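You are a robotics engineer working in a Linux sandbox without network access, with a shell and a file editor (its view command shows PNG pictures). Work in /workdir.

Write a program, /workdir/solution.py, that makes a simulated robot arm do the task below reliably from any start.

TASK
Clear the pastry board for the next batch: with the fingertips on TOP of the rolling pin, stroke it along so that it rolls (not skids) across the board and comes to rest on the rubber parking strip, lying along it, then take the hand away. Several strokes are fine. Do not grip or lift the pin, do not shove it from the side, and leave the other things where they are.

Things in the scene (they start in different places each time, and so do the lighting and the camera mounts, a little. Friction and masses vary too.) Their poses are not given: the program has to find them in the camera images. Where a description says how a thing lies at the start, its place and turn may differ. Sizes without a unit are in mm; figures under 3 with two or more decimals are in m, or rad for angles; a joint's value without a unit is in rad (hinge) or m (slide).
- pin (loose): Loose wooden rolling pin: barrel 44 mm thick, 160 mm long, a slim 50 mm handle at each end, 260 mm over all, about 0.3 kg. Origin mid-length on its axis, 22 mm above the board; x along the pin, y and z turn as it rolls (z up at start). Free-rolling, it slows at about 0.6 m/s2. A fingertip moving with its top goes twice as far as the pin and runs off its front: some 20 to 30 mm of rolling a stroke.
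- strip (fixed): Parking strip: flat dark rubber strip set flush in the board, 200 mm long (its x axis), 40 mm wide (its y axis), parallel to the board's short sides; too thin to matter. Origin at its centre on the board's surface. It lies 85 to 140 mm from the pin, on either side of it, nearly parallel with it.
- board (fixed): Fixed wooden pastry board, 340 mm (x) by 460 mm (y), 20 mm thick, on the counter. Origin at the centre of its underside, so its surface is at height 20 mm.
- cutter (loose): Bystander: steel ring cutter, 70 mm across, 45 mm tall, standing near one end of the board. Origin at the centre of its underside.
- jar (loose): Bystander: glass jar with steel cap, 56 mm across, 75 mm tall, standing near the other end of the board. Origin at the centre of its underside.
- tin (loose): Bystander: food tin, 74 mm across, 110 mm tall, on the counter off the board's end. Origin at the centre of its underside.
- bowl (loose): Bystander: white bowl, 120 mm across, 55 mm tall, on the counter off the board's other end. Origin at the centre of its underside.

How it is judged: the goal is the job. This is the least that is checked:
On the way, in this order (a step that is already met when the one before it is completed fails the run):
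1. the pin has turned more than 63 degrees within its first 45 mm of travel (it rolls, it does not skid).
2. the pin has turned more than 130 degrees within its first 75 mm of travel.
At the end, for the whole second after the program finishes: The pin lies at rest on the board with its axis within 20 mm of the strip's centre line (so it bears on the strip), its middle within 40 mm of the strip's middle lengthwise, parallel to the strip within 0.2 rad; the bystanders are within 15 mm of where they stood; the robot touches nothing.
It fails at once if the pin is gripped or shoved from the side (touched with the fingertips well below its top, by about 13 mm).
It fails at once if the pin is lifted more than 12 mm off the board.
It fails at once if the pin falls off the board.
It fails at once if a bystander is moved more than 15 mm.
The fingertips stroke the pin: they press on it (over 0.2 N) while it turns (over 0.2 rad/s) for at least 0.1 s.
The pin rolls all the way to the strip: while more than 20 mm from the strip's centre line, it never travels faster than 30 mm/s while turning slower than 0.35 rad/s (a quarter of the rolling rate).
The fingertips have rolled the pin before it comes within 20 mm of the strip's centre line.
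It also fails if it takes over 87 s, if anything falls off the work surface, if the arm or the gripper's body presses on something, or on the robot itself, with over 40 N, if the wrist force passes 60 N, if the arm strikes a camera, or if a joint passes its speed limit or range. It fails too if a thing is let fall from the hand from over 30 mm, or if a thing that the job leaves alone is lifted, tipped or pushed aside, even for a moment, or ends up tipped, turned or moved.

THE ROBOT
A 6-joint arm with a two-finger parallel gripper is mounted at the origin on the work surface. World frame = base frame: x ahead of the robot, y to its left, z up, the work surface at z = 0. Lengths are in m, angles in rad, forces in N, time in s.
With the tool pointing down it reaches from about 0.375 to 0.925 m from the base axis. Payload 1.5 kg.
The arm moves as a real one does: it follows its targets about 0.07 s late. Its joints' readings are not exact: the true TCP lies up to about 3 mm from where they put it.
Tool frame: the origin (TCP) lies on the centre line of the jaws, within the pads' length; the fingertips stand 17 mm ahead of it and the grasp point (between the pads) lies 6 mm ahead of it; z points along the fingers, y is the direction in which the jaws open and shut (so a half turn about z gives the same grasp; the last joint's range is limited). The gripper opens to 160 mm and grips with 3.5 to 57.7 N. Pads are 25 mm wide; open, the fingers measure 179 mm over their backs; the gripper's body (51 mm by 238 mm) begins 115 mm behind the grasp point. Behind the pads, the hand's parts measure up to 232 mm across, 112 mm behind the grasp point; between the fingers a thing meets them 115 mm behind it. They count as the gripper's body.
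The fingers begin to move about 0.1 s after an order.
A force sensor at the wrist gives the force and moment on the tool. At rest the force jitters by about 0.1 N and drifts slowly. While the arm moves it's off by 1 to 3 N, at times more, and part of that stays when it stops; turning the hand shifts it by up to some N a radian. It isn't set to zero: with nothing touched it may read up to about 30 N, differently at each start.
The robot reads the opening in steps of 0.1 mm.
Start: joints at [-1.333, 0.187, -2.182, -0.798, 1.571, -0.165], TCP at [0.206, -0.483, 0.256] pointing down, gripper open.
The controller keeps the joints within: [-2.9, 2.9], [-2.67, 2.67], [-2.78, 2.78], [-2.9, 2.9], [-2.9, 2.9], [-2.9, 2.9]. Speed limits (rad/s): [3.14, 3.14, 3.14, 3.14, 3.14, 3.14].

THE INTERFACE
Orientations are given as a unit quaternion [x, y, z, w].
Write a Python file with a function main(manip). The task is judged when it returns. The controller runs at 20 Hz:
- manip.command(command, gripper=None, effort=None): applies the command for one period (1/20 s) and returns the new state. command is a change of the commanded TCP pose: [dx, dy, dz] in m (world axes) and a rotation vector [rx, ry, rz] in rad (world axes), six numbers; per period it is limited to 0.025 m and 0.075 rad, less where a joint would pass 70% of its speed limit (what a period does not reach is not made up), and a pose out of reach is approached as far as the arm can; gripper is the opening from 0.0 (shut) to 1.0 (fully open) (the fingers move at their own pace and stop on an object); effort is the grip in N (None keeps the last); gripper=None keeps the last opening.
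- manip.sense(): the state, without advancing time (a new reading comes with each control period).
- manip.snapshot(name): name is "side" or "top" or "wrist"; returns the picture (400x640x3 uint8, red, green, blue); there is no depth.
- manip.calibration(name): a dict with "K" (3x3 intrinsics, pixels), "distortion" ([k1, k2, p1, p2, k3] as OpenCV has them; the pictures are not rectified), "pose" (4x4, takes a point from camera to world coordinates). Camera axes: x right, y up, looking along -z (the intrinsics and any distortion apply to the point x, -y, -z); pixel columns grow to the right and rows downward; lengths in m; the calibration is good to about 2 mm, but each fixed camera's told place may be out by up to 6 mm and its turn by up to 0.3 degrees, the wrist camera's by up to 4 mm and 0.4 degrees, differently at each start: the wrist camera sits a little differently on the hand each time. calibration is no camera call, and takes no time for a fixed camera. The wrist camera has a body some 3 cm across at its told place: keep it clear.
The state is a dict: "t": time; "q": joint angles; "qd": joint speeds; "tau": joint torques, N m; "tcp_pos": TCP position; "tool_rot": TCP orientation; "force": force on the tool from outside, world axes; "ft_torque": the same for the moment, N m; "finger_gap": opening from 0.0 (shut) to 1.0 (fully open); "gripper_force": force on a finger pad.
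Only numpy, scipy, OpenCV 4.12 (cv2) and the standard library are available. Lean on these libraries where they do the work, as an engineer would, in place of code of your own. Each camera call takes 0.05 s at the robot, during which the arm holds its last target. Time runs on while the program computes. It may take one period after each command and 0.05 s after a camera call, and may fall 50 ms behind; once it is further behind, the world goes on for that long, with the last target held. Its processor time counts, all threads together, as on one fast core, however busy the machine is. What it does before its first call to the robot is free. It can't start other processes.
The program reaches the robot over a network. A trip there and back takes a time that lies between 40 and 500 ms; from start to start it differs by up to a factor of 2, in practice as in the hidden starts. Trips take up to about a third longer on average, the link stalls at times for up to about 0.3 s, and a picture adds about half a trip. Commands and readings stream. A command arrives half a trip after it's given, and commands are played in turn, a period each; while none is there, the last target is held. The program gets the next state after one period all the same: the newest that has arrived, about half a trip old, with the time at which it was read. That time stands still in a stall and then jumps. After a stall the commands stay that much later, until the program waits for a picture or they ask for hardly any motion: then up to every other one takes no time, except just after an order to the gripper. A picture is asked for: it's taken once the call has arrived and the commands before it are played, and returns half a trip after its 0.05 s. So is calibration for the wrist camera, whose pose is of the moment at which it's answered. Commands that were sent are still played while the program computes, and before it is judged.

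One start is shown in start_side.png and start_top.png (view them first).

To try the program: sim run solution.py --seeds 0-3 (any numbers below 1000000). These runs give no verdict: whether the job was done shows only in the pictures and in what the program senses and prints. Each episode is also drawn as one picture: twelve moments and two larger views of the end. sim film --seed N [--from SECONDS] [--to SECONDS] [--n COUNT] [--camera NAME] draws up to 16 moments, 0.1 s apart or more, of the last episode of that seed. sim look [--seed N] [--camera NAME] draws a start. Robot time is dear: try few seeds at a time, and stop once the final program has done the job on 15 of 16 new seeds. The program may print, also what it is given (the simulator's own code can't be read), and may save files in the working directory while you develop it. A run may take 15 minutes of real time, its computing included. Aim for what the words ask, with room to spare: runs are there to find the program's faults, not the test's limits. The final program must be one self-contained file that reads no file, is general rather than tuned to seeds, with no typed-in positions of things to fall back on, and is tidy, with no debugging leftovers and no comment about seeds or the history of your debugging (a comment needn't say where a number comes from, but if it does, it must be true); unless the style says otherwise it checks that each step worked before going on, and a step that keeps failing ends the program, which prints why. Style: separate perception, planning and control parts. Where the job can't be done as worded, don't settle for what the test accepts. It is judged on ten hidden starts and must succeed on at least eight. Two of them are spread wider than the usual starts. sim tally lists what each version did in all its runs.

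View /workdir/start_side.png

View /workdir/start_top.png

```bash
cd /workdir; ls -la; sim --help; sim run --help; sim look --help; sim film --help; nproc; python3 -c "import matplotlib"
```

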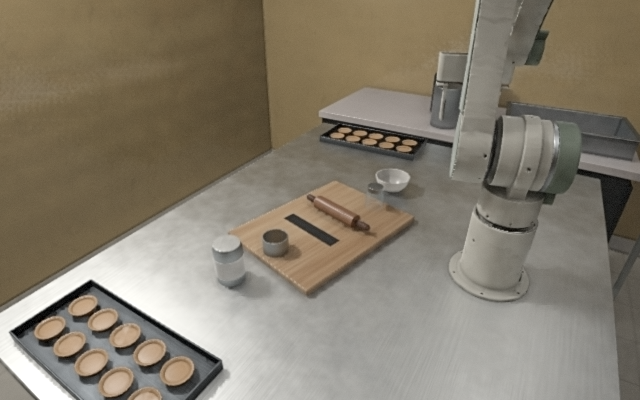

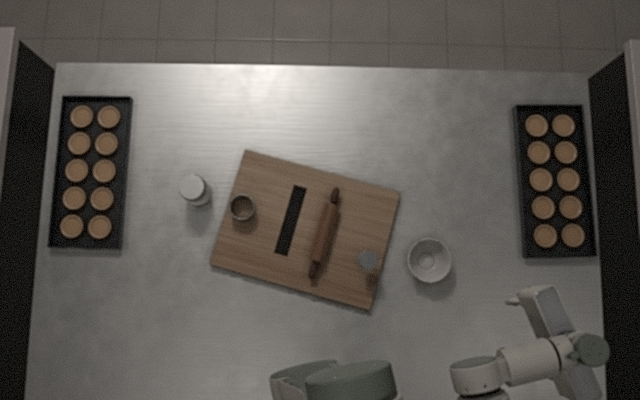

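```text
total 684
drwxr-xr-x  3 agent agent   4096 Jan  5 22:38 .
drwxr-xr-x 23 root  root    4096 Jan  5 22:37 ..
drwxr-xr-x  2 agent agent   4096 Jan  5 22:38 pics
-rw-r--r--  1 agent agent 322984 Jan  1  1970 start_side.png
-rw-r--r--  1 agent agent 360975 Jan  1  1970 start_top.png
usage: sim [-h] {run,look,film,tally} ...

positional arguments:
  {run,look,film,tally}

options:
  -h, --help            show this help message and exit
usage: sim run [-h] [--seeds SEEDS] [--film] program

positional arguments:
  program

options:
  -h, --help     show this help message and exit
  --seeds SEEDS
  --film
usage: sim look [-h] [--seed SEED] [--camera CAMERA]

options:
  -h, --help       show this help message and exit
  --seed SEED
  --camera CAMERA
usage: sim film [-h] [--seed SEED] [--from START] [--to STOP] [--n N]
                [--camera CAMERA]

options:
  -h, --help       show this help message and exit
  --seed SEED
  --from START
  --to STOP
  --n N
  --camera CAMERA
4
Traceback (most recent call last):
  File "<string>", line 1, in <module>
    import matplotlib
ModuleNotFoundError: No module named 'matplotlib'
```

```bash
cd /workdir; for s in 1 2 3 4 5 6; do sim look --seed $s --camera top; done; sim look --seed 1 --camera wrist; sim look --seed 1; ls pics; sim tally
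```

```text
picture: /workdir/pics/look_1.png
picture: /workdir/pics/look_2.png
picture: /workdir/pics/look_3.png
picture: /workdir/pics/look_4.png
picture: /workdir/pics/look_5.png
picture: /workdir/pics/look_6.png
picture: /workdir/pics/look_7.png
picture: /workdir/pics/look_8.png
look_1.png
look_2.png
look_3.png
look_4.png
look_5.png
look_6.png
look_7.png
look_8.png
no runs yet
```

```bash
cd /workdir; python3 -c "
import cv2,numpy as np
I=[cv2.imread(f'pics/look_{i}.png') for i in range(1,9)]
print([i.shape for i in I])
I=[cv2.resize(i,(640,400)) for i in I]
cv2.imwrite('m.png',np.vstack([np.hstack(I[i:i+2]) for i in range(0,8,2)]))"
```

View /workdir/m.png

```text
[(400, 640, 3), (400, 640, 3), (400, 640, 3), (400, 640, 3), (400, 640, 3), (400, 640, 3), (400, 640, 3), (400, 640, 3)]
```

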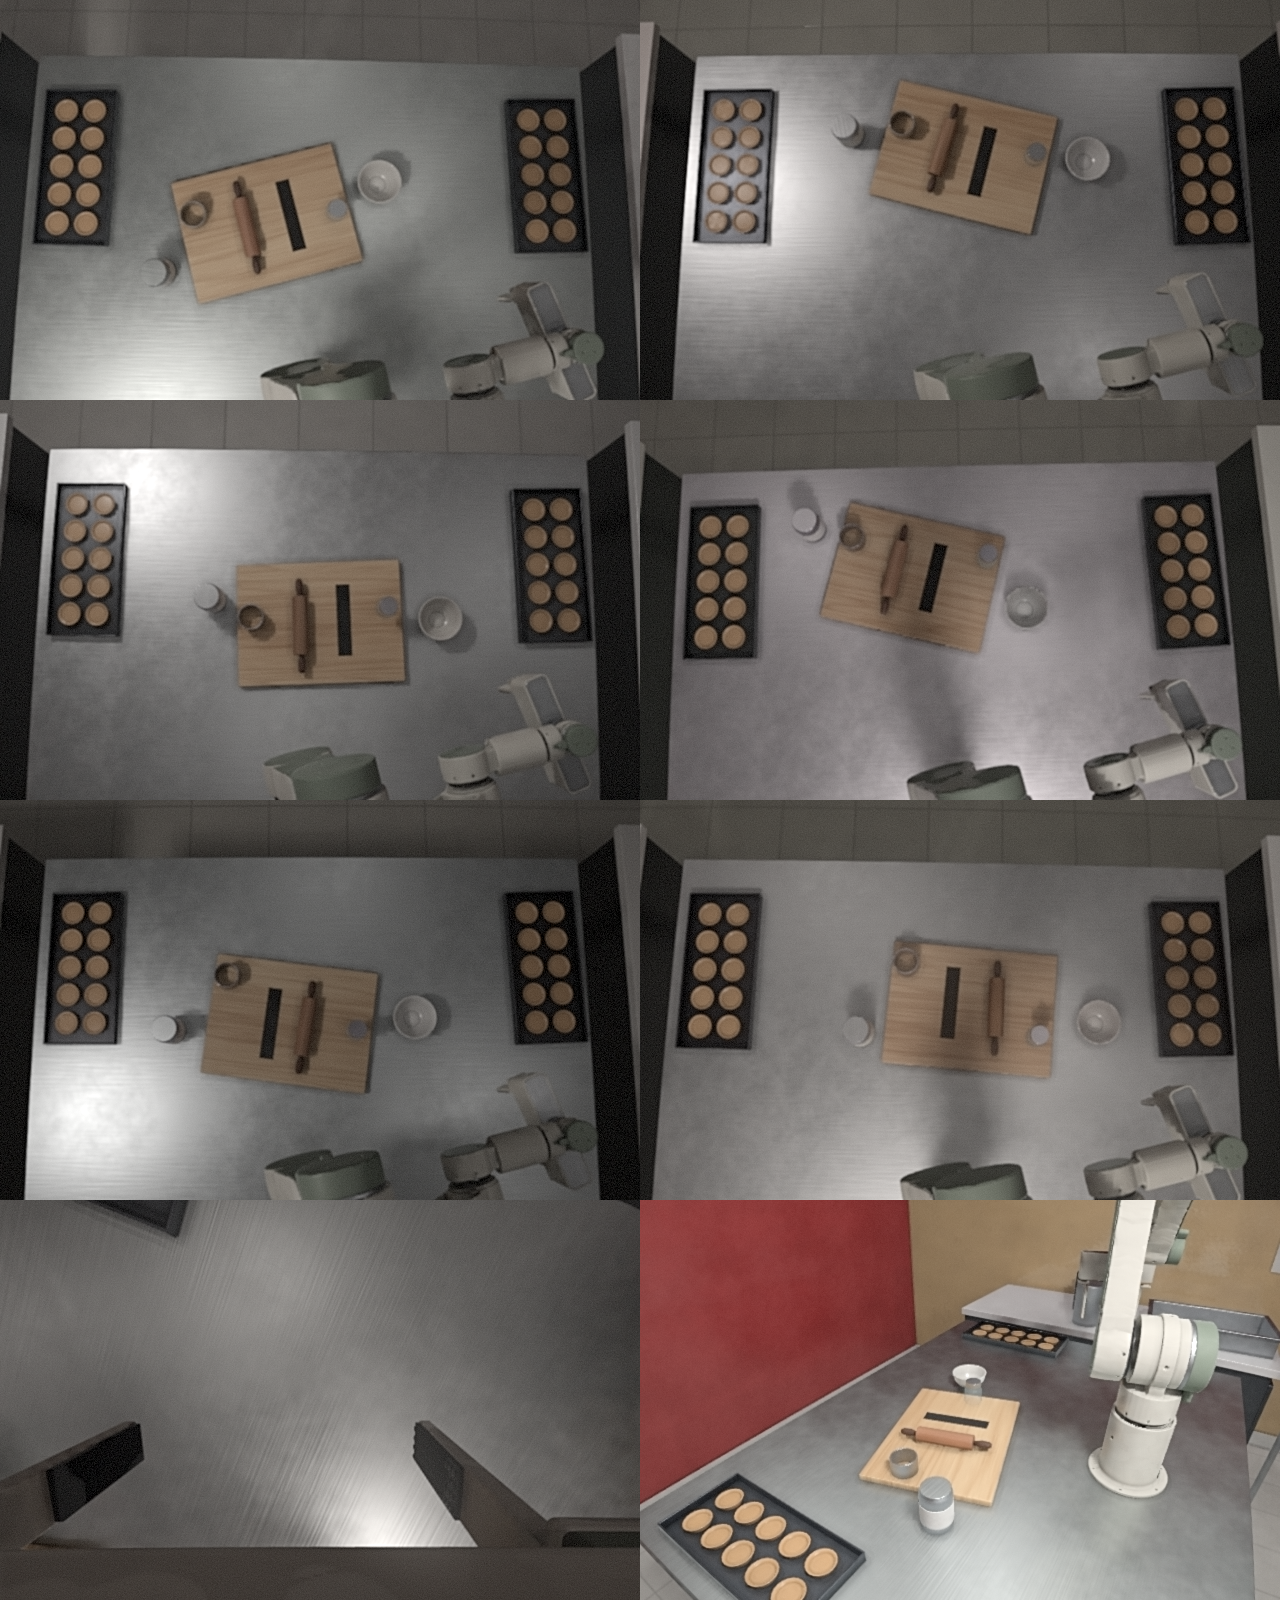

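```bash
cd /workdir; mkdir -p d; cat > p0.py <<'E'
import numpy as np, pickle, time
def main(m):
    np.set_printoptions(precision=4,suppress=True)
    s=m.sense(); print(s)
    o={}
    for n in ("top","side","wrist"):
        o[n]=(m.snapshot(n),m.calibration(n)); print(n,o[n][1],m.sense()['t'])
    o['s']=s
    pickle.dump(o,open('d/p0_%d.pkl'%int(time.time()*1000),'wb'))
E
sim run p0.py --seeds 1; ls d
```

```text
seed 1: ran (3.16 s)
  peaks (forces smoothed over 0.04 s; joint_speed as a share of its limit): {'wrist_N': 0.05, 'joint_speed': 0.0}
  printed:
    {'t': 0.0, 'q': array([-1.3332,  0.187 , -2.1816, -0.7919,  1.5708, -0.1652]), 'qd': array([-0.    ,  0.0002, -0.0009,  0.    ,  0.0023,  0.0016]), 'tau': array([ -0.101 , -34.1075,  21.6062,  -5.0054,   0.0063,   0.0037]), 'tcp_pos': array([ 0.2054, -0.4815,  0.2543]), 'tool_rot': array([ 0.8343, -0.5514, -0.0022, -0.002 ]), 'force': array([  1.9411, -11.896 ,  -5.4582]), 'ft_torque': array([0.0344, 0.0035, 0.0145]), 'gripper_force': 0.0, 'finger_gap': 1.0003250812703177}
    top {'K': array([[544.062 ,   0.    , 312.8009],
           [  0.    , 544.062 , 196.6705],
           [  0.    ,   0.    ,   1.    ]]), 'distortion': array([-0.0559,  0.    ,  0.    ,  0.    ,  0.    ]), 'pose': array([[ 0.0142,  0.989 , -0.1473,  0.3191],
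           [-0.9997,  0.017 ,  0.0176,  0.026 ],
           [ 0.0199,  0.147 ,  0.9889,  1.5012],
           [ 0.    ,  0.    ,  0.    ,  1.    ]])} 0.3583
    side {'K': array([[384.6592,   0.    , 315.3177],
           [  0.    , 384.6592, 197.225 ],
           [  0.    ,   0.    ,   1.    ]]), 'distortion': array([-0.0701,  0.    ,  0.    ,  0.    ,  0.    ]), 'pose': array([[-0.8524,  0.2662, -0.45  , -0.014 ],
           [-0.5228, -0.438 ,  0.7313,  0.8746],
           [-0.0024,  0.8587,  0.5125,  0.6734],
           [ 0.    ,  0.    ,  0.    ,  1.    ]])} 0.8833
    wrist {'K': array([[348.8112,   0.    , 322.2256],
           [  0.    , 348.8112, 197.9689],
           [  0.    ,   0.    ,   1.    ]]), 'distortion': array([0.0205, 0.    , 0.    , 0.    , 0.    ]), 'pose': array([[-0.9201,  0.3826,  0.0838,  0.21  ],
           [-0.3916, -0.8983, -0.1991, -0.5539],
           [-0.0009, -0.216 ,  0.9764,  0.4356],
           [ 0.    ,  0.    ,  0.    ,  1.    ]])} 1.7
1 run
p0_1799188721344.pkl
```

```bash
cd /workdir; cat > v.py <<'E'
import cv2,numpy as np,pickle,glob
o=pickle.load(open(glob.glob('d/p0*')[0],'rb'));c=o['top'][1]
def proj(c,P):
    T=c['pose'];p=(P-T[:3,3])@T[:3,:3]*[1,-1,-1]
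    return cv2.projectPoints(p.reshape(-1,3),np.zeros(3),np.zeros(3),c['K'],c['distortion'])[0].reshape(P.shape[:-1]+(2,)).astype('f4')
x,y=np.meshgrid(np.arange(.95,.3,-.002),np.arange(.35,-.35,-.002),indexing='ij')
uv=proj(c,np.dstack([x,y,x*0+.02]))
rows=[]
for f in ['start_top.png']+[f'pics/look_{i}.png' for i in (1,2,4,6)]:
    r=cv2.remap(cv2.imread(f),uv,None,cv2.INTER_CUBIC);L=np.log(cv2.GaussianBlur(r.astype('f4'),(0,0),1)+3)
    g=lambda a:cv2.cvtColor(np.clip(a,0,255).astype('u1'),cv2.COLOR_GRAY2BGR)
    rows.append(np.hstack([r,g((L[...,2]-L[...,1])*500),g((L[...,1]-L[...,0])*500),g((L[...,2]-L[...,0])*300)]))
cv2.imwrite('m.png',np.vstack(rows))
E
python3 v.py
```

View /workdir/m.png

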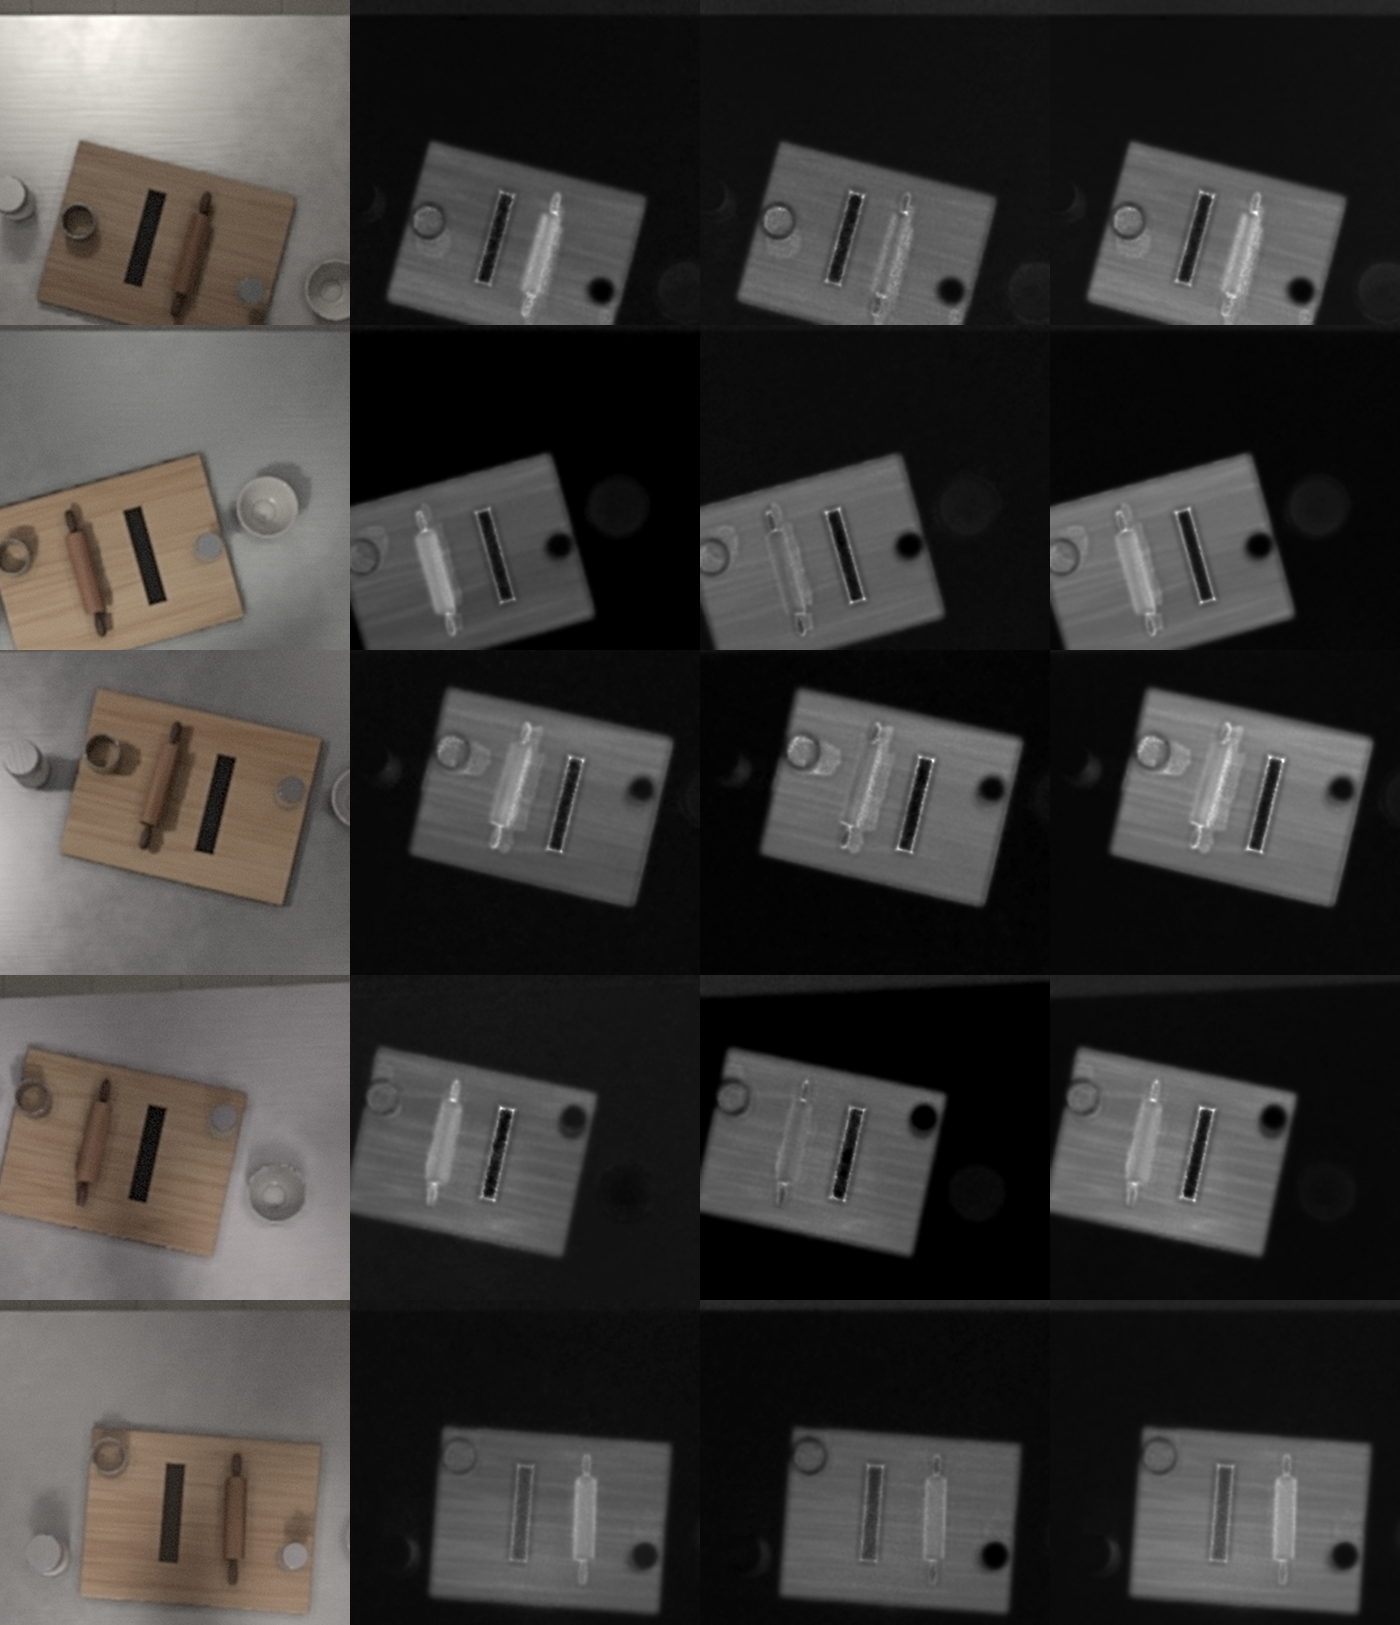

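```bash
cd /workdir; cat > base.py <<'E'
import numpy as np, cv2
from scipy.spatial.transform import Rotation as Rot
def proj(c,P):
    T=c['pose'];p=(P-T[:3,3])@T[:3,:3]*[1,-1,-1]
    n=p[...,:2]/p[...,2:];r2=(n**2).sum(-1,keepdims=True)
    n=n*(1+c['distortion'][0]*r2)
    return (n*c['K'][0,0]+c['K'][:2,2]).astype('f4')
def coarse(img,c,dbg=False):
    x,y=np.meshgrid(np.arange(1.05,.2,-.003),np.arange(.55,-.55,-.003),indexing='ij')
    r=cv2.remap(img,proj(c,np.dstack([x,y,x*0+.02])),None,cv2.INTER_LINEAR)
    L=np.log(cv2.GaussianBlur(r.astype('f4'),(0,0),.8)+3)
    w=L[...,0]-L[...,2];m=(w>np.median(w)+.15).astype('u1')
    n,lab,st,_=cv2.connectedComponentsWithStats(cv2.morphologyEx(m,cv2.MORPH_OPEN,np.ones((5,5))))
    b=(lab==1+st[1:,4].argmax()).astype('u1');h=np.zeros_like(b);cv2.fillConvexPoly(h,cv2.convexHull(cv2.findNonZero(b)),1);h=cv2.erode(h,np.ones((7,7)))>0
    hue=L[...,0]-2*L[...,1]+L[...,2];hue-=np.median(hue[h])
    out=[]
    for mk in (L[...,0]<np.median(L[...,0][h])-.9,hue>.06):
        n,lab,st,_=cv2.connectedComponentsWithStats(cv2.morphologyEx((mk&h).astype('u1'),cv2.MORPH_OPEN,np.ones((5,5))))
        k=lab==1+st[1:,4].argmax();P=np.c_[x[k],y[k]];v=np.linalg.eigh(np.cov(P.T))[1][:,1]
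        out.append(np.r_[P.mean(0),np.arctan(v[1]/v[0])])
    C=c['pose'][:3,3];out[1][:2]+=(C[:2]-out[1][:2])*.022/(C[2]-.02)
    if dbg: return out,np.hstack([r[...,::-1],cv2.cvtColor(np.clip(hue*800+80,0,255).astype('u1'),cv2.COLOR_GRAY2BGR)])
    return out
E
cat > v.py <<'E'
from base import *
import pickle,glob
c=pickle.load(open(glob.glob('d/p0*')[0],'rb'))['top'][1]
R=[]
for f in ['start_top.png']+[f'pics/look_{i}.png' for i in (1,2,3,4,6)]:
    o,im=coarse(cv2.imread(f)[...,::-1].copy(),c,1);print(o);R.append(im)
cv2.imwrite('m.png',np.vstack([np.hstack(R[i:i+2]) for i in (0,2,4)]))
E
python3 v.py
```

View /workdir/m.png

```text
[array([ 0.47402435,  0.06044968, -0.26467657]), array([ 0.44327031, -0.03092798, -0.26723818])]
[array([0.49024122, 0.06102748, 0.27065169]), array([0.46113621, 0.17958574, 0.27084472])]
[array([ 0.64252444, -0.08020444, -0.23295582]), array([ 0.67056732,  0.03255983, -0.23165157])]
[array([ 0.47613957, -0.08553988,  0.04443609]), array([0.47332412, 0.03428346, 0.04713469])]
[array([ 0.59345697,  0.05632196, -0.2108121 ]), array([ 0.62235245,  0.15843582, -0.1994112 ])]
Traceback (most recent call last):
  File "/workdir/v.py", line 6, in <module>
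    o,im=coarse(cv2.imread(f)[...,::-1].copy(),c,1);print(o);R.append(im)
         ~~~~~~^^^^^^^^^^^^^^^^^^^^^^^^^^^^^^^^^^^^
  File "/workdir/base.py", line 19, in coarse
    k=lab==1+st[1:,4].argmax();P=np.c_[x[k],y[k]];v=np.linalg.eigh(np.cov(P.T))[1][:,1]
             ~~~~~~~~~~~~~~~^^
ValueError: attempt to get argmax of an empty sequence
```

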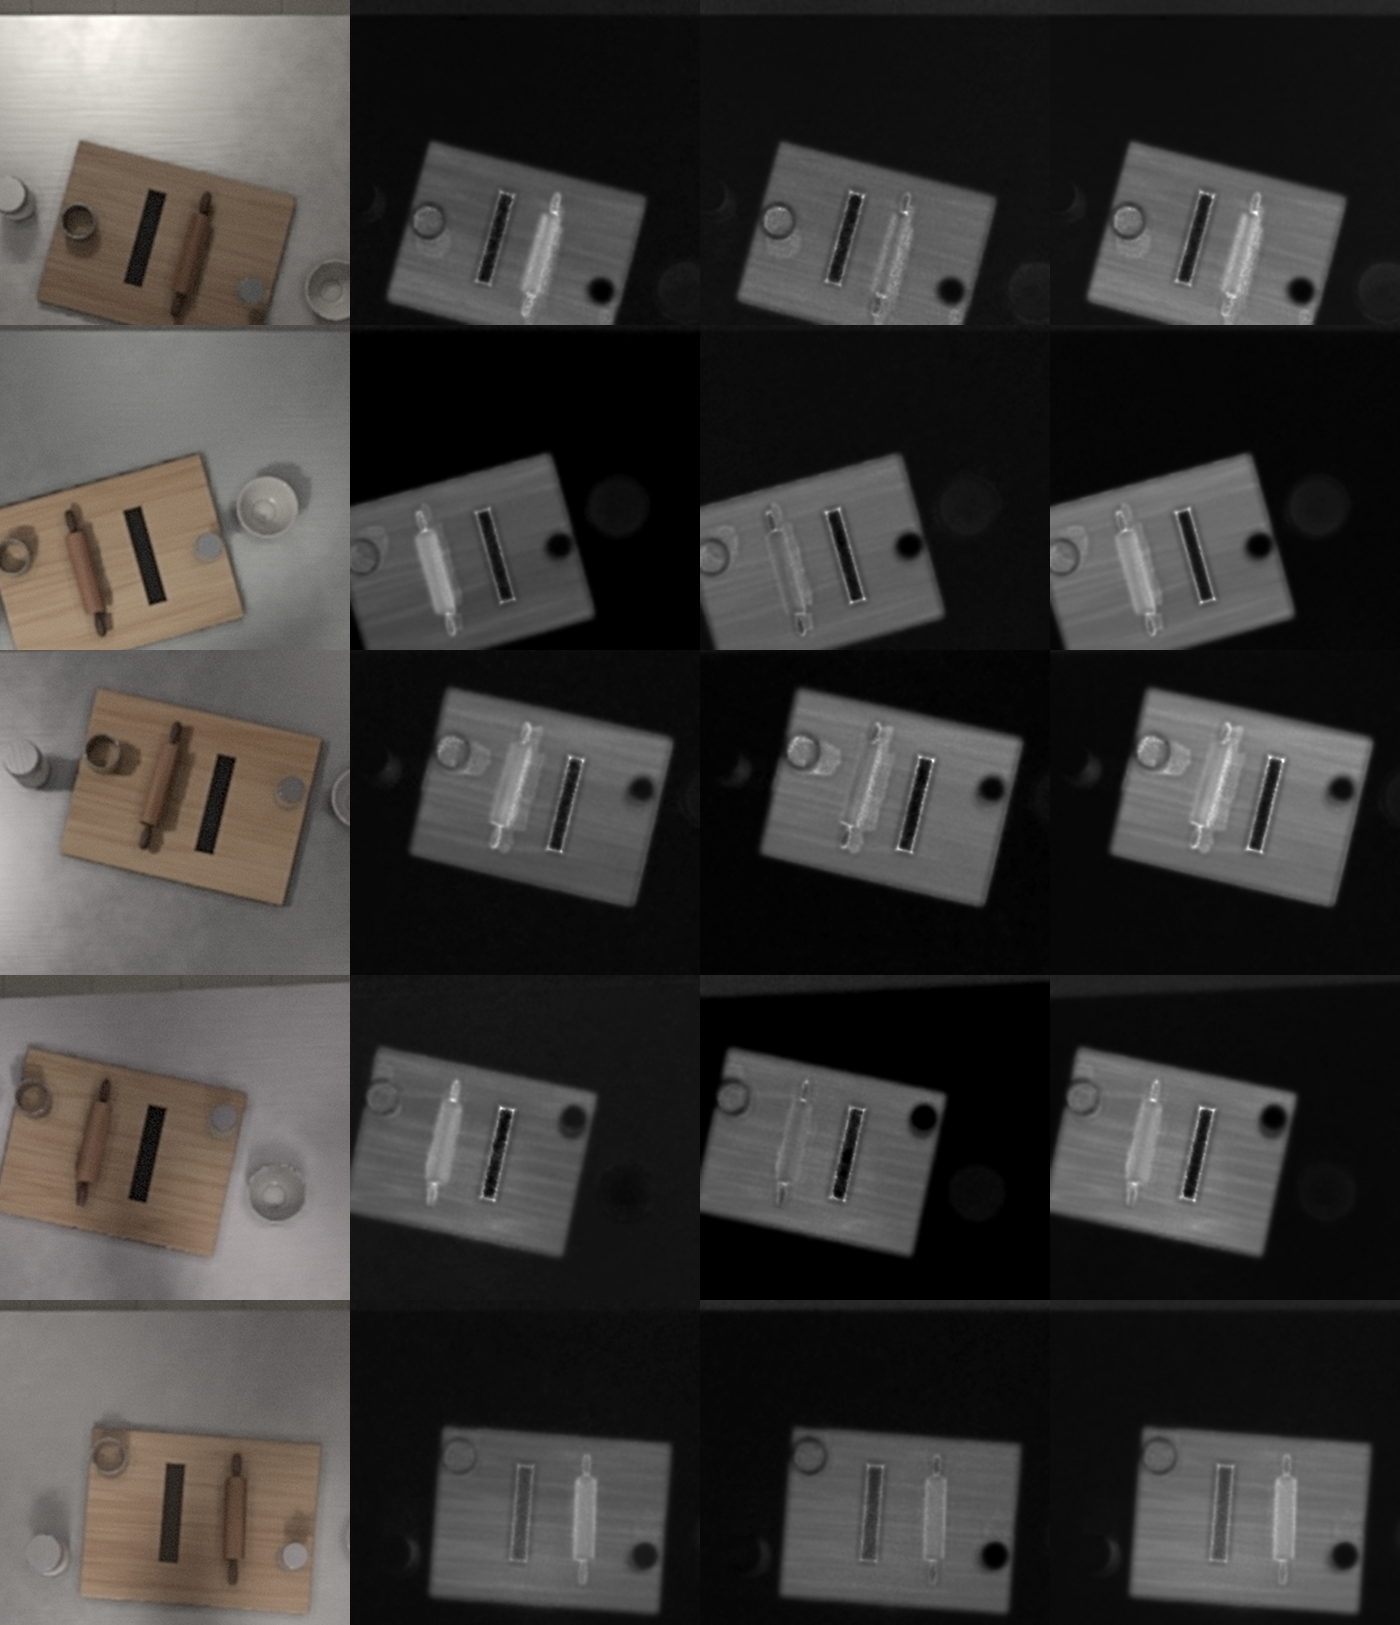

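```bash
cd /workdir; cat base.py > p1.py; cat >> p1.py <<'E'
import pickle
def main(m):
    np.set_printoptions(precision=4,suppress=True,linewidth=150)
    log=[];pics=[];tag=['']
    def cmd(d,r=(0,0,0),g=None):
        s=m.command(np.r_[d,r],g);log.append((tag[0],np.array(d),s));return s
    def wait(n):
        for i in range(n): s=cmd([0,0,0])
        return s
    def goto(p,R,T,g=None):
        s=m.sense();d=p-s['tcp_pos'];r=(R*Rot.from_quat(s['tool_rot']).inv()).as_rotvec()
        u=np.linspace(0,1,int(T*20)+1);u=np.diff(u*u*(3-2*u))
        for k in u: cmd(d*k,r*k,g)
        s=wait(14);print('goto err',s['tcp_pos']-p,(R*Rot.from_quat(s['tool_rot']).inv()).as_rotvec(),s['q'],s['t'])
    def pic(n='wrist'): pics.append((n,m.snapshot(n),m.calibration(n),m.sense()))
    strip,pin=coarse(m.snapshot('top'),m.calibration('top'));print(strip,pin)
    down=lambda a:Rot.from_euler('z',a)*Rot.from_euler('x',np.pi)
    R=down(pin[2]-np.pi/2);n=R.apply([1,0,0]);n*=np.sign(n[:2]@(strip-pin)[:2])
    goto(np.r_[pin[:2],.22],R,3,.45);pic()
    goto(np.r_[pin[:2],.15],R,1);pic()
    goto(np.r_[pin[:2],.088],R,1.2);pic();pic('side');pic('top')
    tag[0]='down';f0=wait(3)['force']
    for i in range(150):
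        s=cmd([0,0,-.0001])
        if s['force'][2]-f0[2]>4:break
    tag[0]='hold';wait(20);pic()
    for k in range(4):
        tag[0]='stroke'
        for i in range(12):cmd(n*.0008)
        tag[0]='hold';wait(10);pic()
    tag[0]='up'
    for i in range(16):cmd([0,0,.0005])
    wait(10);pic()
    pickle.dump((log,pics),open('d/p1.pkl','wb'))
E
sim run p1.py --seeds 1; python3 -c "
import pickle,numpy as np,cv2
np.set_printoptions(precision=2,suppress=True,linewidth=150)
log,pics=pickle.load(open('d/p1.pkl','rb'))
L=[l for l in log if l[0]];s0=L[0][2];c=np.zeros(3)
for i,(t,d,s) in enumerate(L):
  c=c+d
  if i%2==0:print(t,round(s['t'],2),c*1e3,(s['tcp_pos']-s0['tcp_pos'])*1e3,s['force']-s0['force'],(s['ft_torque']-s0['ft_torque'])*1e3,round(s['gripper_force'],1))
I=[p[1][...,::-1] for p in pics];I.append(I[0]*0)
cv2.imwrite('m.png',np.vstack([np.hstack(I[i:i+3]) for i in range(0,12,3)]))
"
```

View /workdir/m.png

```text
seed 1: ran (28.57 s)
  peaks (forces smoothed over 0.04 s; joint_speed as a share of its limit): {'wrist_N': 11.11, 'joint_speed': 0.33}
  printed:
    [0.4904 0.0611 0.2711] [0.4613 0.1797 0.27  ]
    goto err [ 0.0001 -0.0015  0.0012] [0.006  0.0006 0.    ] [ 0.1962  0.2073 -2.313  -0.9489  1.5648  1.497 ] 4.05
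    goto err [0.0003 0.0001 0.0002] [-0.0003  0.0007 -0.0002] [ 0.1962  0.4193 -2.387  -1.2362  1.5709  1.4969] 6.5833
    goto err [ 0.0001 -0.     -0.0001] [-0.0001 -0.0001  0.0001] [ 0.196   0.6334 -2.4118 -1.4743  1.5709  1.4969] 9.3083
seed 1 drawn, picture: /workdir/pics/film_2_1.png
1 run
down 11.18 [0. 0. 0.] [0. 0. 0.] [0. 0. 0.] [0. 0. 0.] 0.0
down 11.28 [0. 0. 0.] [0.   0.   0.01] [ 0.06 -0.05  0.09] [11.97  5.65  9.17] 0.0
down 11.38 [ 0.   0.  -0.2] [0. 0. 0.] [ 0.09 -0.    0.08] [10.78 -3.37  6.94] 0.0
down 11.48 [ 0.   0.  -0.4] [0. 0. 0.] [-0.04 -0.03  0.14] [ 9.21 -2.36 -7.25] 0.0
down 11.58 [ 0.   0.  -0.6] [-0.  0.  0.] [ 0.14 -0.02  0.08] [1.17 2.98 6.67] 0.0
down 11.68 [ 0.   0.  -0.8] [-0.  0.  0.] [ 0.01 -0.08 -0.04] [ 0.24 -3.47  6.65] 0.0
down 11.78 [ 0.  0. -1.] [0. 0. 0.] [-0.03 -0.06 -0.07] [-2.4  -3.33  5.45] 0.0
down 11.88 [ 0.   0.  -1.2] [-0.02  0.01 -0.09] [-0.08  0.15  0.15] [  4.65 -10.68  -3.71] 0.0
down 11.98 [ 0.   0.  -1.4] [-0.07 -0.01 -0.44] [ 0.14 -0.13 -0.08] [ 2.58 -8.4   4.7 ] 0.0
down 12.08 [ 0.   0.  -1.6] [-0.06 -0.01 -0.76] [ 0.08 -0.13 -0.16] [4.15 6.22 5.35] 0.0
down 12.18 [ 0.   0.  -1.8] [-0.06 -0.01 -1.01] [-0.17 -0.05  0.03] [6.13 2.49 1.99] 0.0
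down 12.28 [ 0.  0. -2.] [-0.04 -0.01 -1.25] [-0.01 -0.04 -0.02] [-1.24  4.71  7.03] 0.0
down 12.38 [ 0.   0.  -2.2] [-0.03 -0.   -1.48] [-0.01 -0.1  -0.02] [ 2.5  -9.35 -2.97] 0.0
down 12.48 [ 0.   0.  -2.4] [-0.01  0.   -1.67] [-0.15 -0.05  0.2 ] [ 6.48 -1.1  -0.03] 0.0
down 12.58 [ 0.   0.  -2.6] [-0.04 -0.01 -1.88] [0.02 0.11 0.  ] [ 5.92 -2.54 12.5 ] 0.0
down 12.68 [ 0.   0.  -2.8] [-0.1  -0.02 -2.1 ] [0.04 0.12 0.29] [0.81 2.71 3.45] 0.0
down 12.78 [ 0.  0. -3.] [-0.08 -0.01 -2.3 ] [-0.22  0.09  0.22] [5.55 6.41 9.34] 0.0
down 12.88 [ 0.   0.  -3.2] [-0.07 -0.01 -2.48] [-0.03  0.17  0.12] [-1.07  1.29  3.35] 0.0
down 12.97 [ 0.   0.  -3.4] [-0.06 -0.01 -2.68] [ 0.04 -0.03  0.12] [ 1.92  8.39 -4.96] 0.0
down 13.08 [ 0.   0.  -3.6] [-0.05 -0.01 -2.89] [-0.17  0.12  0.18] [-4.77  2.97  8.19] 0.0
down 13.18 [ 0.   0.  -3.8] [-0.04 -0.01 -3.08] [-0.05  0.11  0.18] [ 3.97  2.07 -2.45] 0.0
down 13.28 [ 0.  0. -4.] [-0.03 -0.01 -3.28] [-0.    0.16  0.19] [3.27 0.23 6.42] 0.0
down 13.38 [ 0.   0.  -4.2] [-0.03 -0.   -3.46] [-0.08  0.21  0.2 ] [-1.76 -4.6   3.32] 0.0
down 13.48 [ 0.   0.  -4.4] [-0.02 -0.   -3.68] [-0.11 -0.1   0.15] [ 3.19 -9.01  4.96] 0.0
down 13.57 [ 0.   0.  -4.6] [-0.01 -0.   -3.84] [-0.05  0.01  0.25] [ 2.61 13.59  6.09] 0.0
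down 13.68 [ 0.   0.  -4.8] [-0.01  0.   -4.07] [0.1  0.04 0.01] [ 5.2  -8.8   2.73] 0.0
down 13.78 [ 0.  0. -5.] [ 0.    0.   -4.27] [-0.11  0.07  0.09] [3.68 2.66 6.98] 0.0
down 13.88 [ 0.   0.  -5.2] [ 0.01  0.   -4.47] [0.02 0.   0.05] [ 3.57 -2.51 -3.29] 0.0
down 13.97 [ 0.   0.  -5.4] [-0.01 -0.   -4.65] [ 0.2  -0.02  0.14] [ 10.59 -11.07  14.31] 0.0
down 14.07 [ 0.   0.  -5.6] [-0.1  -0.01 -4.9 ] [-0.01  0.23  0.11] [-4.75  5.09 -0.14] 0.0
down 14.18 [ 0.   0.  -5.8] [-0.08 -0.01 -5.08] [0.01 0.14 0.16] [ 4.65 -2.52  1.89] 0.0
down 14.28 [ 0.  0. -6.] [-0.07 -0.01 -5.3 ] [-0.07  0.19  0.16] [ 8.78 -4.72  4.52] 0.0
down 14.38 [ 0.   0.  -6.2] [-0.07 -0.01 -5.5 ] [-0.18  0.    0.08] [10.09  3.83 10.31] 0.0
down 14.48 [ 0.   0.  -6.4] [-0.07 -0.01 -5.69] [-0.24  0.25 -0.11] [ 5.44  4.48 -2.26] 0.0
down 14.58 [ 0.   0.  -6.6] [-0.06 -0.01 -5.9 ] [-0.28  0.16 -0.07] [4.43 0.64 3.4 ] 0.0
down 14.68 [ 0.   0.  -6.8] [-0.06 -0.01 -6.09] [-0.09  0.12  0.02] [0.9  2.71 8.63] 0.0
down 14.78 [ 0.  0. -7.] [-0.05 -0.01 -6.27] [ 0.06  0.13 -0.14] [ 4.53 -0.75 -9.2 ] 0.0
down 14.88 [ 0.   0.  -7.2] [-0.05 -0.01 -6.49] [0.04 0.14 0.05] [-5.66  4.1   3.32] 0.0
down 14.98 [ 0.   0.  -7.4] [-0.05 -0.01 -6.69] [-0.02  0.23  0.1 ] [5.03 1.9  6.64] 0.0
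down 15.08 [ 0.   0.  -7.6] [-0.04 -0.01 -6.89] [-0.07 -0.05  0.08] [ 9.53 -2.8   6.36] 0.0
down 15.18 [ 0.   0.  -7.8] [-0.04 -0.   -7.09] [-0.12 -0.01 -0.03] [2.01 3.39 0.5 ] 0.0
down 15.28 [ 0.  0. -8.] [ 0.02  0.   -7.21] [-0.6   0.1   0.61] [-7.84 58.89 -4.07] 0.3
down 15.38 [ 0.   0.  -8.2] [ 0.06 -0.01 -7.32] [-1.23 -0.38  2.59] [-84.97 296.07  -2.79] 1.3
down 15.48 [ 0.   0.  -8.4] [ 0.1  -0.04 -7.4 ] [-2.65 -0.69  5.18] [-199.26  682.8    -8.45] 2.6
hold 15.57 [ 0.   0.  -8.4] [ 0.31 -0.02 -7.42] [-2.65 -0.62  6.41] [-222.66  744.77  -12.51] 3.2
hold 15.68 [ 0.   0.  -8.4] [ 0.44 -0.01 -7.45] [-3.23 -0.64  7.77] [-285.    916.46  -15.95] 4.0
hold 15.78 [ 0.   0.  -8.4] [ 0.57 -0.02 -7.48] [-3.76 -0.89  9.52] [-359.57 1138.67  -24.89] 4.9
hold 15.88 [ 0.   0.  -8.4] [ 0.77  0.01 -7.49] [-3.58 -0.95 10.18] [-364.04 1139.37  -20.11] 5.1
hold 15.97 [ 0.   0.  -8.4] [ 0.79  0.01 -7.48] [-3.42 -0.84 10.  ] [-351.39 1082.49  -25.29] 5.0
hold 16.08 [ 0.   0.  -8.4] [ 0.79  0.   -7.48] [-3.41 -0.92  9.98] [-361.48 1076.36  -12.56] 5.0
hold 16.18 [ 0.   0.  -8.4] [ 0.79  0.01 -7.48] [-3.46 -0.8  10.03] [-358.52 1081.33  -22.83] 5.0
hold 16.28 [ 0.   0.  -8.4] [ 0.79  0.   -7.48] [-3.49 -1.    9.88] [-356.18 1084.88  -19.44] 5.0
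hold 16.38 [ 0.   0.  -8.4] [ 0.79  0.   -7.48] [-3.44 -0.9  10.  ] [-367.48 1080.49  -28.22] 5.0
hold 16.48 [ 0.   0.  -8.4] [ 0.79  0.   -7.48] [-3.57 -1.05 10.17] [-360.82 1084.22  -15.66] 5.0
stroke 17.41 [ 0.43 -1.54 -8.4 ] [ 0.79  0.01 -7.48] [-3.64 -0.85  9.84] [-350.58 1086.02  -14.86] 5.0
stroke 17.5 [ 0.85 -3.08 -8.4 ] [ 0.79  0.   -7.48] [-3.49 -0.88  9.93] [-360.77 1081.7   -23.65] 5.0
stroke 17.6 [ 1.28 -4.63 -8.4 ] [ 0.79  0.01 -7.48] [-3.47 -0.98 10.08] [-355.78 1079.52  -19.54] 5.0
stroke 17.71 [ 1.71 -6.17 -8.4 ] [ 0.79 -0.   -7.48] [-3.75 -0.56  9.89] [-329.75 1134.97  -64.5 ] 5.0
stroke 17.8 [ 2.13 -7.71 -8.4 ] [ 1.07 -1.03 -7.48] [-3.69 -0.71  9.92] [-335.96 1095.8   -68.41] 5.0
stroke 17.91 [ 2.56 -9.25 -8.4 ] [ 1.53 -2.67 -7.48] [-3.42 -0.65 10.01] [-325.58 1084.11  -72.74] 5.1
hold 18.01 [ 2.56 -9.25 -8.4 ] [ 1.97 -4.23 -7.48] [-3.68 -0.67 10.01] [-318.08 1079.82  -81.22] 5.1
hold 18.11 [ 2.56 -9.25 -8.4 ] [ 2.41 -5.77 -7.49] [-3.47 -0.64 10.15] [-306.69 1091.98  -77.76] 5.1
hold 18.2 [ 2.56 -9.25 -8.4 ] [ 2.8  -7.18 -7.49] [-3.49 -0.81 10.37] [-300.33 1074.53  -76.26] 5.1
hold 18.31 [ 2.56 -9.25 -8.4 ] [ 3.23 -8.67 -7.5 ] [-3.57 -1.49 10.33] [-351.42 1086.45  -57.58] 5.2
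hold 18.39 [ 2.56 -9.25 -8.4 ] [ 3.21 -8.63 -7.49] [-3.46 -1.02  9.98] [-322.19 1053.05  -64.37] 5.1
stroke 19.33 [  2.99 -10.79  -8.4 ] [ 3.21 -8.64 -7.5 ] [-3.8  -1.06 10.36] [-317.41 1073.49  -68.92] 5.2
stroke 19.43 [  3.41 -12.34  -8.4 ] [ 3.21 -8.63 -7.5 ] [-3.79 -1.01 10.35] [-310.46 1062.84  -64.03] 5.2
stroke 19.52 [  3.84 -13.88  -8.4 ] [ 3.21 -8.63 -7.5 ] [-3.74 -1.18 10.18] [-307.06 1072.94  -66.89] 5.2
stroke 19.63 [  4.27 -15.42  -8.4 ] [ 3.33 -8.76 -7.48] [-3.37 -0.23  9.39] [-183.28  941.96  -51.33] 4.7
stroke 19.73 [  4.69 -16.96  -8.4 ] [  3.81 -10.43  -7.48] [-3.36 -0.94  9.5 ] [-242.52  923.63  -50.83] 4.8
stroke 19.83 [  5.12 -18.5   -8.4 ] [  4.23 -11.91  -7.49] [-3.12 -0.81  9.32] [-230.85  895.23  -36.35] 4.8
hold 19.93 [  5.12 -18.5   -8.4 ] [  4.62 -13.3   -7.49] [-3.32 -0.85  9.08] [-217.87  886.57  -43.88] 4.8
hold 20.03 [  5.12 -18.5   -8.4 ] [  5.09 -14.97  -7.49] [-3.44 -0.73  9.38] [-201.92  865.81  -36.35] 4.7
hold 20.13 [  5.12 -18.5   -8.4 ] [  5.53 -16.51  -7.49] [-3.51 -0.66  9.45] [-192.76  852.81  -35.92] 4.7
hold 20.23 [  5.12 -18.5   -8.4 ] [  5.91 -17.87  -7.5 ] [-3.25 -0.97  9.39] [-249.86  853.6    -2.89] 4.8
hold 20.33 [  5.12 -18.5   -8.4 ] [  5.9  -17.82  -7.5 ] [-3.37 -0.73  9.15] [-202.89  827.04  -22.41] 4.7
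stroke 21.26 [  5.55 -20.05  -8.4 ] [  5.9  -17.82  -7.5 ] [-3.31 -0.81  9.24] [-195.83  842.16  -22.2 ] 4.7
stroke 21.36 [  5.97 -21.59  -8.4 ] [  5.9  -17.83  -7.5 ] [-3.35 -0.7   9.12] [-200.2   837.71  -21.43] 4.7
stroke 21.46 [  6.4  -23.13  -8.4 ] [  5.9  -17.83  -7.5 ] [-3.48 -0.7   9.33] [-202.43  835.32  -19.9 ] 4.7
stroke 21.55 [  6.83 -24.67  -8.4 ] [  5.92 -17.92  -7.5 ] [-3.56 -0.02  9.34] [-125.21  854.46  -50.44] 4.7
stroke 21.66 [  7.25 -26.21  -8.4 ] [  6.38 -19.51  -7.5 ] [-3.31 -0.6   9.26] [-169.2   811.98  -48.11] 4.6
stroke 21.76 [  7.68 -27.76  -8.4 ] [  6.83 -21.1   -7.51] [-3.36 -0.64  9.32] [-160.73  787.83  -30.19] 4.6
hold 21.86 [  7.68 -27.76  -8.4 ] [  7.26 -22.65  -7.51] [-3.37 -0.56  9.4 ] [-134.51  768.96  -28.88] 4.6
hold 21.96 [  7.68 -27.76  -8.4 ] [  7.7  -24.19  -7.51] [-3.38 -0.67  8.87] [-120.27  740.19  -28.1 ] 4.5
hold 22.06 [  7.68 -27.76  -8.4 ] [  8.14 -25.73  -7.52] [-3.26 -0.78  8.69] [-108.93  706.59  -18.02] 4.5
hold 22.16 [  7.68 -27.76  -8.4 ] [  8.52 -27.09  -7.52] [-3.17 -1.15  8.87] [-156.3   695.9     7.81] 4.5
hold 22.26 [  7.68 -27.76  -8.4 ] [  8.51 -27.04  -7.52] [-3.13 -0.57  8.73] [-127.92  682.72   -1.38] 4.4
stroke 23.18 [  8.11 -29.3   -8.4 ] [  8.51 -27.05  -7.52] [-3.24 -0.74  8.76] [-118.76  689.28  -11.43] 4.4
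stroke 23.27 [  8.53 -30.84  -8.4 ] [  8.51 -27.05  -7.52] [-3.23 -0.75  8.84] [-117.2   696.5    -6.07] 4.4
stroke 23.38 [  8.96 -32.38  -8.4 ] [  8.51 -27.05  -7.52] [-3.28 -0.87  8.9 ] [-111.35  687.99  -10.25] 4.4
stroke 23.48 [  9.39 -33.92  -8.4 ] [  8.56 -27.22  -7.52] [-3.29 -0.21  8.6 ] [-34.56 689.89 -31.78] 4.4
stroke 23.57 [  9.81 -35.47  -8.4 ] [  9.03 -28.88  -7.53] [-3.18 -0.79  8.61] [-103.6   634.76  -16.11] 4.3
stroke 23.67 [ 10.24 -37.01  -8.4 ] [  9.4  -30.18  -7.53] [-3.15 -0.72  8.24] [-70.04 559.65 -12.17] 4.1
hold 23.77 [ 10.24 -37.01  -8.4 ] [  9.81 -31.62  -7.55] [-2.44 -0.52  7.62] [-63.46 483.15 -17.68] 3.8
hold 23.88 [ 10.24 -37.01  -8.4 ] [ 10.29 -33.35  -7.59] [-2.11 -0.45  6.95] [-70.53 386.33  -8.62] 3.4
hold 23.98 [ 10.24 -37.01  -8.4 ] [ 10.73 -34.92  -7.62] [-1.42 -0.37  6.02] [-48.22 280.75  -8.28] 3.0
hold 24.07 [ 10.24 -37.01  -8.4 ] [ 11.1  -36.29  -7.67] [-1.24 -0.77  5.1 ] [-90.6  184.49  -0.75] 2.7
hold 24.18 [ 10.24 -37.01  -8.4 ] [ 11.11 -36.35  -7.67] [-1.35 -0.49  5.3 ] [-44.71 172.63   0.37] 2.6
up 25.08 [ 10.24 -37.01  -7.4 ] [ 11.12 -36.39  -7.67] [-1.13 -0.44  5.16] [-61.65 170.11  -7.27] 2.6
up 25.18 [ 10.24 -37.01  -6.4 ] [ 11.13 -36.39  -7.67] [-1.38 -0.52  5.03] [-70.2  171.01  -4.55] 2.6
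up 25.28 [ 10.24 -37.01  -5.4 ] [ 11.13 -36.39  -7.67] [-1.1  -0.58  5.08] [-68.45 185.51  -9.04] 2.6
up 25.39 [ 10.24 -37.01  -4.4 ] [ 11.12 -36.39  -7.65] [-1.28 -0.46  4.45] [-52.23 124.78  -5.67] 2.3
up 25.48 [ 10.24 -37.01  -3.4 ] [ 10.78 -36.3   -7.32] [0.82 0.2  0.57] [  68.76 -192.59  -10.19] 0.3
up 25.59 [ 10.24 -37.01  -2.4 ] [  9.63 -36.6   -6.92] [-0.27  0.14 -0.3 ] [ 0.86 16.78  3.56] 0.0
up 25.69 [ 10.24 -37.01  -1.4 ] [  9.75 -36.78  -5.68] [ 0.24  0.15 -0.16] [ 7.2  -2.64  8.5 ] 0.0
up 25.79 [ 10.24 -37.01  -0.4 ] [  9.85 -36.91  -4.49] [-0.04  0.05 -0.38] [ 7.35 -1.65  2.3 ] 0.0
up 25.89 [ 10.24 -37.01  -0.4 ] [  9.89 -37.    -3.4 ] [ 0.1   0.24 -0.22] [-0.79 -5.14 -2.18] 0.0
up 25.99 [ 10.24 -37.01  -0.4 ] [  9.87 -37.05  -2.39] [-0.06 -0.   -0.02] [8.2  1.04 9.21] 0.0
up 26.09 [ 10.24 -37.01  -0.4 ] [  9.84 -37.07  -1.39] [ 0.28 -0.08 -0.11] [10.62 -2.01  1.63] 0.0
up 26.18 [ 10.24 -37.01  -0.4 ] [  9.9  -37.06  -0.48] [-0.08  0.   -0.05] [ 8.47 11.77  0.91] 0.0
up 26.29 [ 10.24 -37.01  -0.4 ] [  9.85 -37.1   -0.44] [ 0.01 -0.01 -0.37] [-10.96   0.06   5.21] 0.0
```

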